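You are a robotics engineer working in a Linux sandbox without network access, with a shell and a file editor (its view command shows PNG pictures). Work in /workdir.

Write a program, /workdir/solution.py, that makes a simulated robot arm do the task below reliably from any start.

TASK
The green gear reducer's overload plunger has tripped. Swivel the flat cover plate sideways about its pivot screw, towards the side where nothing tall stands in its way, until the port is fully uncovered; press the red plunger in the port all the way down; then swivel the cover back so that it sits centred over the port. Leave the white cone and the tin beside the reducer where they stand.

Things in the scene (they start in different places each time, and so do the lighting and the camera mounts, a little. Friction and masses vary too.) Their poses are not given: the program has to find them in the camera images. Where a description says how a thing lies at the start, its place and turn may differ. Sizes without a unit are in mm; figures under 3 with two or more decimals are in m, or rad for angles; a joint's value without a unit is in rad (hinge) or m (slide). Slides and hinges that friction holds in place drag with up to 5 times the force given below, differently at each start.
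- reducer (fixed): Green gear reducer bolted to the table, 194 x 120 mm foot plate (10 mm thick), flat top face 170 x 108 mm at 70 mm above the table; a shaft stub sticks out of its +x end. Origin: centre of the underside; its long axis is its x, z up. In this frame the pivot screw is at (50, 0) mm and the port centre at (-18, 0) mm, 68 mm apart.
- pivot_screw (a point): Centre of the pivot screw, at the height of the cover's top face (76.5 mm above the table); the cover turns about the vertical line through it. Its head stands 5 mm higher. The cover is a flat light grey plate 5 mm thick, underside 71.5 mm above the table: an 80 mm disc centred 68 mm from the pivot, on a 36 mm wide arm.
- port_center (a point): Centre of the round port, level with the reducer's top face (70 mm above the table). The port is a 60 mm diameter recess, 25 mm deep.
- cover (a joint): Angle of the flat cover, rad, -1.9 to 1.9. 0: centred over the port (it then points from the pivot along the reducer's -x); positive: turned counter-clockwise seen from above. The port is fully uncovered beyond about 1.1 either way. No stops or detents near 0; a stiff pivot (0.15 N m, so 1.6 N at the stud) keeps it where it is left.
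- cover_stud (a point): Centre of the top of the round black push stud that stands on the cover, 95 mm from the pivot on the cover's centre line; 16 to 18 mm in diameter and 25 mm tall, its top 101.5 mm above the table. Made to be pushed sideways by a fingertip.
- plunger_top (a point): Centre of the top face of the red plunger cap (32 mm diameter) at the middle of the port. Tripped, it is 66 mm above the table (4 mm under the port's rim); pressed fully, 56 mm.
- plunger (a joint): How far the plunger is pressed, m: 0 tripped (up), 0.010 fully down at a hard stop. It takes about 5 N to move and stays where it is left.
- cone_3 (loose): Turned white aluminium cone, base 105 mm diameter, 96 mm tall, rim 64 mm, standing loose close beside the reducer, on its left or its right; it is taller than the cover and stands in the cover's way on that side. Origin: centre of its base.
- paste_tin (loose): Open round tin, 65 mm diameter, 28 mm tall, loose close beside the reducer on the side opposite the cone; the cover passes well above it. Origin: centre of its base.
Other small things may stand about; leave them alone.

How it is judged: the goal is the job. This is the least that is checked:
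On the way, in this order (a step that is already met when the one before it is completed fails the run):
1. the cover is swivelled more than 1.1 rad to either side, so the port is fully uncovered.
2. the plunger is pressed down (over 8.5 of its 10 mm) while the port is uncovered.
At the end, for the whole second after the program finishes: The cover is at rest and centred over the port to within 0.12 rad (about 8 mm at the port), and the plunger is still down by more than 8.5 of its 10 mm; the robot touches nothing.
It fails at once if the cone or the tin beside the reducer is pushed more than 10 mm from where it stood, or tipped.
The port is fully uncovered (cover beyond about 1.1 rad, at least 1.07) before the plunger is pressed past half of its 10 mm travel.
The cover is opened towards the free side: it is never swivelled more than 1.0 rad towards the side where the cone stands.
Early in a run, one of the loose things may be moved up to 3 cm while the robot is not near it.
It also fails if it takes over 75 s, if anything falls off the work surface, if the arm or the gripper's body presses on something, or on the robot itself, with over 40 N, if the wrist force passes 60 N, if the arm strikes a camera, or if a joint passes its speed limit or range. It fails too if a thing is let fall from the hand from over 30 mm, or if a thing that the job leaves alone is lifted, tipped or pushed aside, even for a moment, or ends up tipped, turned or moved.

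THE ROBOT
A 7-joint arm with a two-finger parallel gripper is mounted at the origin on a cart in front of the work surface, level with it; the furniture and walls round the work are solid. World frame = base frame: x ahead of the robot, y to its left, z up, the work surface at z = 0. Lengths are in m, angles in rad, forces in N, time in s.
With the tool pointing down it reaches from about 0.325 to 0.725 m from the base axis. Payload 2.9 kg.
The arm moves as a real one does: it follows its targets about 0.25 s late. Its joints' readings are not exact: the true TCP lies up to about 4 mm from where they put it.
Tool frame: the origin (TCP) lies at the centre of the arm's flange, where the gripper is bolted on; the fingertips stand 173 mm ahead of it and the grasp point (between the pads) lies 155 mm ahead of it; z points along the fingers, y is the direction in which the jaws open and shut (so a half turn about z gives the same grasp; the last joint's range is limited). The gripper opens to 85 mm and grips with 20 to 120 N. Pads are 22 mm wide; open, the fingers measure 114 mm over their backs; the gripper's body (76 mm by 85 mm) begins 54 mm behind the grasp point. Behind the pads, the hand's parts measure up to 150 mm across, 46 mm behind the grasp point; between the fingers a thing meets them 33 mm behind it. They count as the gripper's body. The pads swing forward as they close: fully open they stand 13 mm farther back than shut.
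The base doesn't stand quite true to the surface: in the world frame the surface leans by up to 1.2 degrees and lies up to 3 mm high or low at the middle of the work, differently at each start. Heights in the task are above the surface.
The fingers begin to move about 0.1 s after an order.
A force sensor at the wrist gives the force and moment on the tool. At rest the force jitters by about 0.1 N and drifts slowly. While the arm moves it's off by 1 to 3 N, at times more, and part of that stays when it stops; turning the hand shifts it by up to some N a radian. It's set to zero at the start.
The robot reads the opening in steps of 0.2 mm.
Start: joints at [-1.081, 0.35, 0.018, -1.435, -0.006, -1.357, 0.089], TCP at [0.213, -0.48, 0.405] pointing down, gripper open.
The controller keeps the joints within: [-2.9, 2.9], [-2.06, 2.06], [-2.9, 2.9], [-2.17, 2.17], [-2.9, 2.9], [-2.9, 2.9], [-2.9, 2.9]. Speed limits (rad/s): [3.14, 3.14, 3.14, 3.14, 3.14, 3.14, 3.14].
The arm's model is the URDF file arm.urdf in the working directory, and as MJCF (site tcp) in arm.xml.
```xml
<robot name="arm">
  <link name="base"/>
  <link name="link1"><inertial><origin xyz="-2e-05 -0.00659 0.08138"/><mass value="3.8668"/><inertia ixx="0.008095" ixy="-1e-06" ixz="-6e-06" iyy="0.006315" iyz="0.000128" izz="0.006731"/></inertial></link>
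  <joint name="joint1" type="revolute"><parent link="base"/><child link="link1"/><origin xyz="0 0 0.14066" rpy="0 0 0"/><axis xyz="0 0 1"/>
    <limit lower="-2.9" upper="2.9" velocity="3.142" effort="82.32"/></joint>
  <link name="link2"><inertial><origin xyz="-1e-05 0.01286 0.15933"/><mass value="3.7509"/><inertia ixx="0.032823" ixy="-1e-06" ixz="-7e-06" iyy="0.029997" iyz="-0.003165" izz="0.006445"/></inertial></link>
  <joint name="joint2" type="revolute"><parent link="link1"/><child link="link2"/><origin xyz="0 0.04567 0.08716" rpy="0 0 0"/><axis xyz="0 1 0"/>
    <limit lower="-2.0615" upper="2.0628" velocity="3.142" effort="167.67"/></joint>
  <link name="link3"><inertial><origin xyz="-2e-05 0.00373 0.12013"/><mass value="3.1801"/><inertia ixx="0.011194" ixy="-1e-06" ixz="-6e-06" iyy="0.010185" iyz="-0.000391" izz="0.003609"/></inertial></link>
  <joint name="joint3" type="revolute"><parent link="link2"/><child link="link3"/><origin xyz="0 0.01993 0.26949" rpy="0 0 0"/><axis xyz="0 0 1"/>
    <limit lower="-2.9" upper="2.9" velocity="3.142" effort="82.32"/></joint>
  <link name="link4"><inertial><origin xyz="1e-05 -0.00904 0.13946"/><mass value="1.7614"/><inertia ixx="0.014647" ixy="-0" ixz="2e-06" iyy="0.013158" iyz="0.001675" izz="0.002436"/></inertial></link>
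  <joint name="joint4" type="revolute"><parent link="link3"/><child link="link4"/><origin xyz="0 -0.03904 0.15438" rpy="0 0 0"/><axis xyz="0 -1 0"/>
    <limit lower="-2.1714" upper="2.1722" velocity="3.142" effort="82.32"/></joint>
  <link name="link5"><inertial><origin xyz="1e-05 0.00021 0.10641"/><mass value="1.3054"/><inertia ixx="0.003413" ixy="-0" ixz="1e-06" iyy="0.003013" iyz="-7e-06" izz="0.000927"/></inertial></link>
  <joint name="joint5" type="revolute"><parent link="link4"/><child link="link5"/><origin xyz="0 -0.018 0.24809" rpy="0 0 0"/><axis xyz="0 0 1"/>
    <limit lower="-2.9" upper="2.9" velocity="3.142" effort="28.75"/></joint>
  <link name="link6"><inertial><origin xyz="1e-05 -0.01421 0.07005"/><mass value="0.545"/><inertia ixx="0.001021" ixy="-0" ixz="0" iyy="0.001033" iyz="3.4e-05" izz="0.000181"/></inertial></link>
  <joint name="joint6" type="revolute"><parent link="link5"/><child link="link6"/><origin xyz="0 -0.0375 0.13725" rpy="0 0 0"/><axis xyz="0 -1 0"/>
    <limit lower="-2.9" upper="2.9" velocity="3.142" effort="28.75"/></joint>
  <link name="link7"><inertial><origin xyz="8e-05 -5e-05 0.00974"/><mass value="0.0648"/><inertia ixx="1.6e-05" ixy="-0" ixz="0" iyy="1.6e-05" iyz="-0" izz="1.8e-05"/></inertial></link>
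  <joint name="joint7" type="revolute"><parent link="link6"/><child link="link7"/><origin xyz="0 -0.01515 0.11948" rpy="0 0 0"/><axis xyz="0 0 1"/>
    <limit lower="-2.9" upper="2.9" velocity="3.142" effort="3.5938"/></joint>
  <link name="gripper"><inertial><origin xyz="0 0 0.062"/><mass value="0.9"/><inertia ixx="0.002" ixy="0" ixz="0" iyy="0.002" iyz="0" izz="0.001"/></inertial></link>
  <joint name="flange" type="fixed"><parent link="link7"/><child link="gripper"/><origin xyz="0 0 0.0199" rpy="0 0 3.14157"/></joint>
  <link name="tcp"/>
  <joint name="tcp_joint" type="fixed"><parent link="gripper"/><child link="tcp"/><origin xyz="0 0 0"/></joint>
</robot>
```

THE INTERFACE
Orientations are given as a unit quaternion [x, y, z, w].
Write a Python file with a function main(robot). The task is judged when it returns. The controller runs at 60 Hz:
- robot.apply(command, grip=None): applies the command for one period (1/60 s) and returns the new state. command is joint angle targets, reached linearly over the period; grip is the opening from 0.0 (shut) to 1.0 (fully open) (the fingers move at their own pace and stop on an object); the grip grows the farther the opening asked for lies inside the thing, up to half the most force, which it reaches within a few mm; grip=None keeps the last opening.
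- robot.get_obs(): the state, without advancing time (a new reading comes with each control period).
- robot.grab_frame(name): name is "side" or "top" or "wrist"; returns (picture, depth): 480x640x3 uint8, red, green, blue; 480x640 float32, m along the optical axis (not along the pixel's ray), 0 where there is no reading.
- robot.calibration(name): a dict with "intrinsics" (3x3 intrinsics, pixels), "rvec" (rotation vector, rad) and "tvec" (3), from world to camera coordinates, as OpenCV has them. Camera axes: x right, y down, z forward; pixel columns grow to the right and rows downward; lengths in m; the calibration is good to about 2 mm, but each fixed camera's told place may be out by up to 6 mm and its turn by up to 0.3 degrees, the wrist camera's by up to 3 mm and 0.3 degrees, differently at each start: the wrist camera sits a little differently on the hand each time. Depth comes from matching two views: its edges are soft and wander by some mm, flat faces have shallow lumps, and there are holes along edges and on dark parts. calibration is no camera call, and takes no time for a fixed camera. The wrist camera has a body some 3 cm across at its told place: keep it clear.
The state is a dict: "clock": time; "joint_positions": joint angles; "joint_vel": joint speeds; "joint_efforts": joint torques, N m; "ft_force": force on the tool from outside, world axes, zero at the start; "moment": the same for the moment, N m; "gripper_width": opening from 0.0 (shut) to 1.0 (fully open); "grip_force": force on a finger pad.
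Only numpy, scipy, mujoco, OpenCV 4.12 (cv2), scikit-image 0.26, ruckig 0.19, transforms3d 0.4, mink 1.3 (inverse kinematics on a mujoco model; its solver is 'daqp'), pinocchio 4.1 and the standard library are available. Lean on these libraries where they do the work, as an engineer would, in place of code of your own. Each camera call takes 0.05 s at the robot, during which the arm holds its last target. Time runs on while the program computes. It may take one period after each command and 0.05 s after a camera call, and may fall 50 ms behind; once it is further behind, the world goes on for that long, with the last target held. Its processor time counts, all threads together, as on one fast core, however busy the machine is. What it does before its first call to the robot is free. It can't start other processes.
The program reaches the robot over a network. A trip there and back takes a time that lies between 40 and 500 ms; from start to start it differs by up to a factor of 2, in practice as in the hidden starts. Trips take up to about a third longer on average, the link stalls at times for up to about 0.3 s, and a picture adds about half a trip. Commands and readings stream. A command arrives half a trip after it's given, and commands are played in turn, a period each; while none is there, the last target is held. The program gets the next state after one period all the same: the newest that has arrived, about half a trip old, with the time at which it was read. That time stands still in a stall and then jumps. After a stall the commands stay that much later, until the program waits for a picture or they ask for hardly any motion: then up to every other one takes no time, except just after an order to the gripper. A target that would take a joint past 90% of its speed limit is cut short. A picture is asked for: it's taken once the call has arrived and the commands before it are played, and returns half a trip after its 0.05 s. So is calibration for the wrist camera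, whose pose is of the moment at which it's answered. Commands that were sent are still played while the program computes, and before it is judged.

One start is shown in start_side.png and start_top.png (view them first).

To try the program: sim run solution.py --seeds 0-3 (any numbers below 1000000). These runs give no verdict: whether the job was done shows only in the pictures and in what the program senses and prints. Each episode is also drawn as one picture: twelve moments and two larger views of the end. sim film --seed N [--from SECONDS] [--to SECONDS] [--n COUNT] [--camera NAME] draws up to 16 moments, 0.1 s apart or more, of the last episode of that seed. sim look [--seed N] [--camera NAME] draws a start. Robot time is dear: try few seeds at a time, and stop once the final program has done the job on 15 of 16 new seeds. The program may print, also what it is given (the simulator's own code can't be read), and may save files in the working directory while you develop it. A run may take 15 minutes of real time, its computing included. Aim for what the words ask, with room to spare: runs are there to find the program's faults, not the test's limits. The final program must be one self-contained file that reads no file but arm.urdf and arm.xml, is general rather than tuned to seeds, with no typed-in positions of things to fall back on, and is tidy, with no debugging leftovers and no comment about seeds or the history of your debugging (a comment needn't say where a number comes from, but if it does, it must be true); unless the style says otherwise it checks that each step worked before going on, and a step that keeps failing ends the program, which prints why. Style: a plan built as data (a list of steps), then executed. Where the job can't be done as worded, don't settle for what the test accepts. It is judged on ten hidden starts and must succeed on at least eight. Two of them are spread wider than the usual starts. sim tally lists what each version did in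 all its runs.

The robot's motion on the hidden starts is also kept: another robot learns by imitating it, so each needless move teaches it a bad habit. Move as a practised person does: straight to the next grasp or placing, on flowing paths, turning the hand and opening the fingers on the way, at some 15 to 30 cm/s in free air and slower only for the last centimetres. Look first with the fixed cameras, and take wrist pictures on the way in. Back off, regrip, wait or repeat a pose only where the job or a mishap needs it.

View /workdir/start_side.png

View /workdir/start_top.png

```bash
cd /workdir; ls -la; cat arm.xml; sim --help; nproc
```

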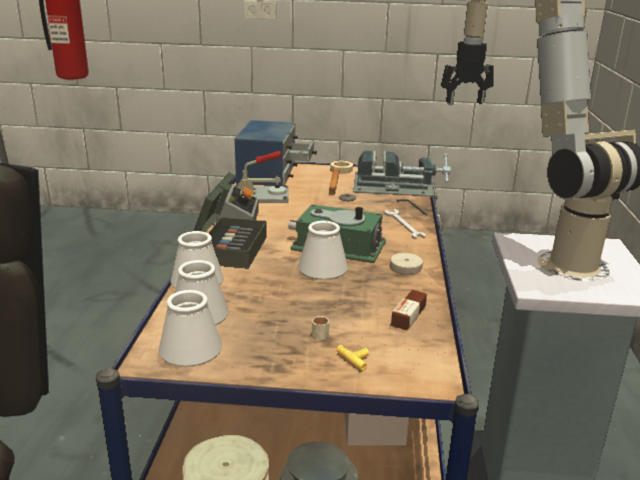

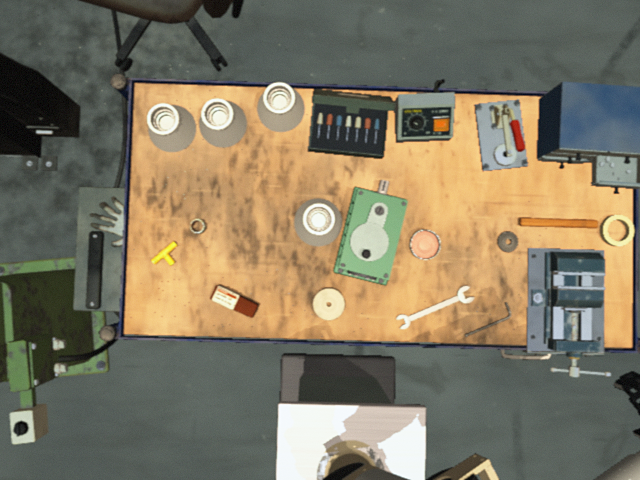

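```text
total 872
drwxr-xr-x  3 agent agent   4096 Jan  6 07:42 .
drwxr-xr-x 23 root  root    4096 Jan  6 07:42 ..
-rw-r--r--  1 agent agent   3468 Jan  1  1970 arm.urdf
-rw-r--r--  1 agent agent   2413 Jan  1  1970 arm.xml
drwxr-xr-x  2 agent agent   4096 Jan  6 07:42 pics
-rw-r--r--  1 agent agent 375967 Jan  1  1970 start_side.png
-rw-r--r--  1 agent agent 494041 Jan  1  1970 start_top.png
<mujoco model="arm">
  <compiler angle="radian" eulerseq="XYZ"/>
  <worldbody>
    <body name="link1" pos="0 0 0.14066" euler="0 0 0">
      <joint name="joint1" axis="0 0 1" range="-2.9 2.9" armature="0.444"/>
      <inertial pos="-2e-05 -0.00659 0.08138" mass="3.8668" fullinertia="0.008095 0.006315 0.006731 -1e-06 -6e-06 0.000128"/>
      <body name="link2" pos="0 0.04567 0.08716" euler="0 0 0">
        <joint name="joint2" axis="0 1 0" range="-2.0615 2.0628" armature="0.883"/>
        <inertial pos="-1e-05 0.01286 0.15933" mass="3.7509" fullinertia="0.032823 0.029997 0.006445 -1e-06 -7e-06 -0.003165"/>
        <body name="link3" pos="0 0.01993 0.26949" euler="0 0 0">
          <joint name="joint3" axis="0 0 1" range="-2.9 2.9" armature="0.227"/>
          <inertial pos="-2e-05 0.00373 0.12013" mass="3.1801" fullinertia="0.011194 0.010185 0.003609 -1e-06 -6e-06 -0.000391"/>
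          <body name="link4" pos="0 -0.03904 0.15438" euler="0 0 0">
            <joint name="joint4" axis="0 -1 0" range="-2.1714 2.1722" armature="0.268"/>
            <inertial pos="1e-05 -0.00904 0.13946" mass="1.7614" fullinertia="0.014647 0.013158 0.002436 -0 2e-06 0.001675"/>
            <body name="link5" pos="0 -0.018 0.24809" euler="0 0 0">
              <joint name="joint5" axis="0 0 1" range="-2.9 2.9" armature="0.0389"/>
              <inertial pos="1e-05 0.00021 0.10641" mass="1.3054" fullinertia="0.003413 0.003013 0.000927 -0 1e-06 -7e-06"/>
              <body name="link6" pos="0 -0.0375 0.13725" euler="0 0 0">
                <joint name="joint6" axis="0 -1 0" range="-2.9 2.9" armature="0.0378"/>
                <inertial pos="1e-05 -0.01421 0.07005" mass="0.545" fullinertia="0.001021 0.001033 0.000181 -0 0 3.4e-05"/>
                <body name="link7" pos="0 -0.01515 0.11948" euler="0 0 0">
                  <joint name="joint7" axis="0 0 1" range="-2.9 2.9" armature="0.00314"/>
                  <inertial pos="8e-05 -5e-05 0.00974" mass="0.0648" fullinertia="1.6e-05 1.6e-05 1.8e-05 -0 0 -0"/>
                  <body name="gripper" pos="0 0 0.0199" euler="0 0 3.14157">
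                    <inertial pos="0 0 0.062" mass="0.9" diaginertia="0.002 0.002 0.001"/>
                    <site name="tcp" pos="0 0 0"/>
                  </body>
                </body>
              </body>
            </body>
          </body>
        </body>
      </body>
    </body>
  </worldbody>
</mujoco>usage: sim [-h] {run,look,film,tally} ...

positional arguments:
  {run,look,film,tally}

options:
  -h, --help            show this help message and exit
4
```

```bash
cd /workdir; for c in run look film tally; do sim $c --help; done; sim tally; for s in 1 2 3; do sim look --seed $s --camera top; done; sim look --seed 1 --camera wrist; ls pics; python -V
```

```text
usage: sim run [-h] [--seeds SEEDS] [--film] program

positional arguments:
  program

options:
  -h, --help     show this help message and exit
  --seeds SEEDS
  --film
usage: sim look [-h] [--seed SEED] [--camera CAMERA]

options:
  -h, --help       show this help message and exit
  --seed SEED
  --camera CAMERA
usage: sim film [-h] [--seed SEED] [--from START] [--to STOP] [--n N]
                [--camera CAMERA]

options:
  -h, --help       show this help message and exit
  --seed SEED
  --from START
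  --to STOP
  --n N
  --camera CAMERA
usage: sim tally [-h] [program]

positional arguments:
  program

options:
  -h, --help  show this help message and exit
no runs yet
picture: /workdir/pics/look_1.png
picture: /workdir/pics/look_2.png
picture: /workdir/pics/look_3.png
picture: /workdir/pics/look_4.png
look_1.png
look_2.png
look_3.png
look_4.png
Python 3.13.15
```

View /workdir/pics/look_1.png

View /workdir/pics/look_2.png

View /workdir/pics/look_3.png

View /workdir/pics/look_4.png

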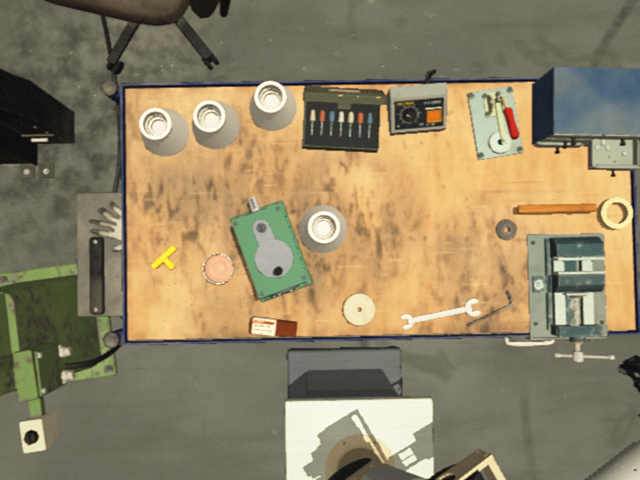

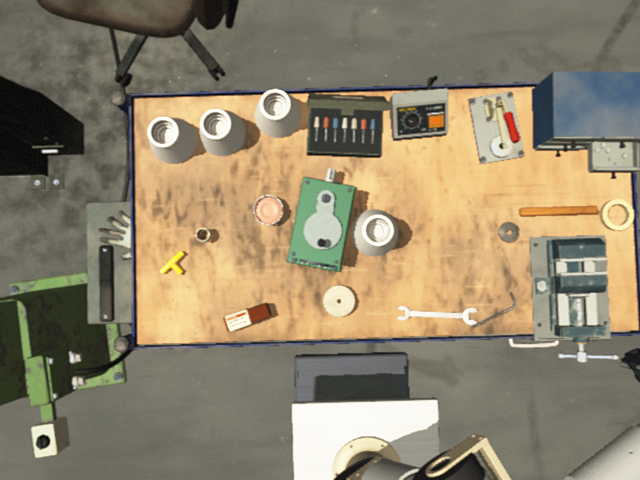

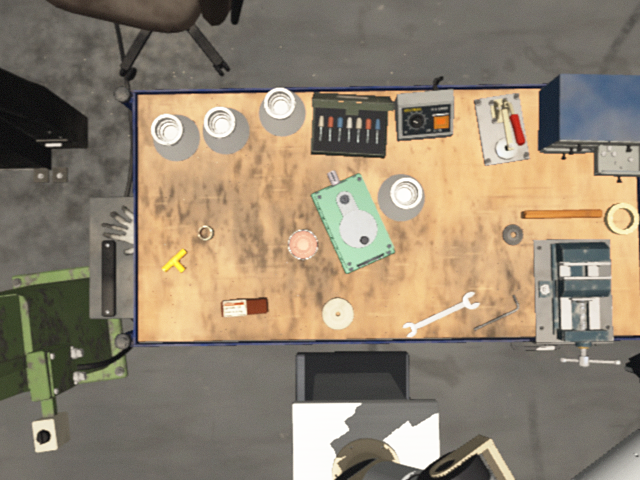

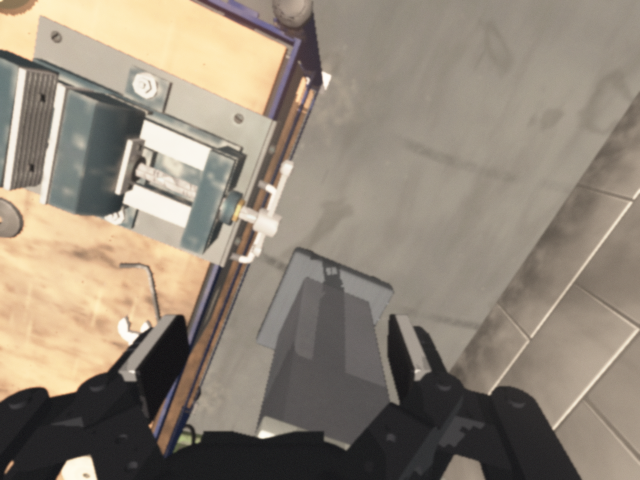

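```bash
cd /workdir; mkdir -p dev data; cat > dev/probe.py <<'E'
import pickle, time, glob
import numpy as np
def main(robot):
    d={'obs':robot.get_obs()}
    for n in ('top','side','wrist'):
        t=robot.get_obs()['clock']
        d[n]=robot.grab_frame(n); d[n+'_cal']=robot.calibration(n)
        print(n,t,robot.get_obs()['clock'])
    k=len(glob.glob('/workdir/data/p*'))
    pickle.dump(d,open('/workdir/data/p%d_%d.pkl'%(k,int(d['top'][0].sum())%1000),'wb'))
    if k==0: print(d['obs'],[d[n+'_cal'] for n in ('top','side','wrist')])
E
sim run dev/probe.py --seeds 0-7; ls data
```

```text
seed 0: ran (2.04 s)
  peaks (forces smoothed over 0.04 s; joint_speed as a share of its limit): {'wrist_N': 0.21, 'joint_speed': 0.01}
  printed:
    top 0.0 0.1583
    side 0.1583 0.375
    wrist 0.375 0.6917
seed 1: ran (2.18 s)
  peaks (forces smoothed over 0.04 s; joint_speed as a share of its limit): {'wrist_N': 0.38, 'joint_speed': 0.0}
  printed:
    top 0.0 0.1667
    side 0.1667 0.425
    wrist 0.425 0.8167
seed 2: ran (2.02 s)
  peaks (forces smoothed over 0.04 s; joint_speed as a share of its limit): {'wrist_N': 0.41, 'joint_speed': 0.0}
  printed:
    top 0.0 0.2333
    side 0.2333 0.425
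    wrist 0.425 0.6833
seed 3: ran (1.84 s)
  peaks (forces smoothed over 0.04 s; joint_speed as a share of its limit): {'wrist_N': 0.25, 'joint_speed': 0.0}
  printed:
    top 0.0 0.1167
    side 0.1167 0.2833
    wrist 0.2833 0.5083
    {'clock': 0.0, 'joint_positions': array([-1.07678978,  0.34980973,  0.02239006, -1.43476417, -0.00641594,
           -1.35571064,  0.09117721]), 'joint_vel': array([ 8.09187781e-03, -2.70981838e-06,  5.01174371e-03, -4.41381884e-04,
            8.37371239e-03, -9.62875183e-05,  7.32662468e-05]), 'joint_efforts': array([-5.51532552e-01, -3.54620180e+01, -1.43171504e+00,  1.72023526e+01,
           -2.08293020e+00, -6.02858989e-02,  2.95175700e-02]), 'ft_force': array([0., 0., 0.]), 'moment': array([-0.00156259, -0.00217228, -0.0033218 ]), 'grip_force': 0.0, 'gripper_width': 0.9990632318501169} [{'intrinsics': array([[642.26729396,   0.        , 318.00239715],
           [  0.        , 642.26729396, 236.5468771 ],
           [  0.        ,   0.        ,   1.        ]]), 'rvec': array([ 2.17366544, -2.20137459,  0.05461981]), 'tvec': array([0.09883616, 0.51102965, 1.38718171])}, {'intrinsics': array([[650.74332933,   0.        , 325.20270087],
           [  0.        , 650.74332933, 236.86599062],
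           [  0.        ,   0.        ,   1.        ]]), 'rvec': array([ 0.11313943, -2.61108778,  1.66810933]), 'tvec': array([0.52646182, 0.05175604, 1.4032799 ])}, {'intrinsics': array([[351.72224099,   0.        , 323.71240871],
           [  0.        , 351.72224099, 240.43760515],
           [  0.        ,   0.        ,   1.        ]]), 'rvec': array([-0.63952658,  2.96442668,  0.49851213]), 'tvec': array([-0.01184405,  0.45394454,  0.55285007])}]
seed 4: ran (2.14 s)
  peaks (forces smoothed over 0.04 s; joint_speed as a share of its limit): {'wrist_N': 0.57, 'joint_speed': 0.0}
  printed:
    top 0.0 0.1833
    side 0.1833 0.4
    wrist 0.4 0.75
seed 5: ran (2.02 s)
  peaks (forces smoothed over 0.04 s; joint_speed as a share of its limit): {'wrist_N': 0.77, 'joint_speed': 0.0}
  printed:
    top 0.0 0.1083
    side 0.1083 0.4667
    wrist 0.4667 0.6833
seed 6: ran (2.01 s)
  peaks (forces smoothed over 0.04 s; joint_speed as a share of its limit): {'wrist_N': 0.18, 'joint_speed': 0.0}
  printed:
    top 0.0 0.15
    side 0.15 0.375
    wrist 0.375 0.6583
seed 7: ran (1.83 s)
  peaks (forces smoothed over 0.04 s; joint_speed as a share of its limit): {'wrist_N': 0.49, 'joint_speed': 0.0}
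  printed:
    top 0.0 0.1167
    side 0.1167 0.2667
    wrist 0.2667 0.5
8 run
p0_97.pkl
p1_161.pkl
p2_372.pkl
p3_361.pkl
p4_463.pkl
p5_767.pkl
p6_870.pkl
p7_573.pkl
```

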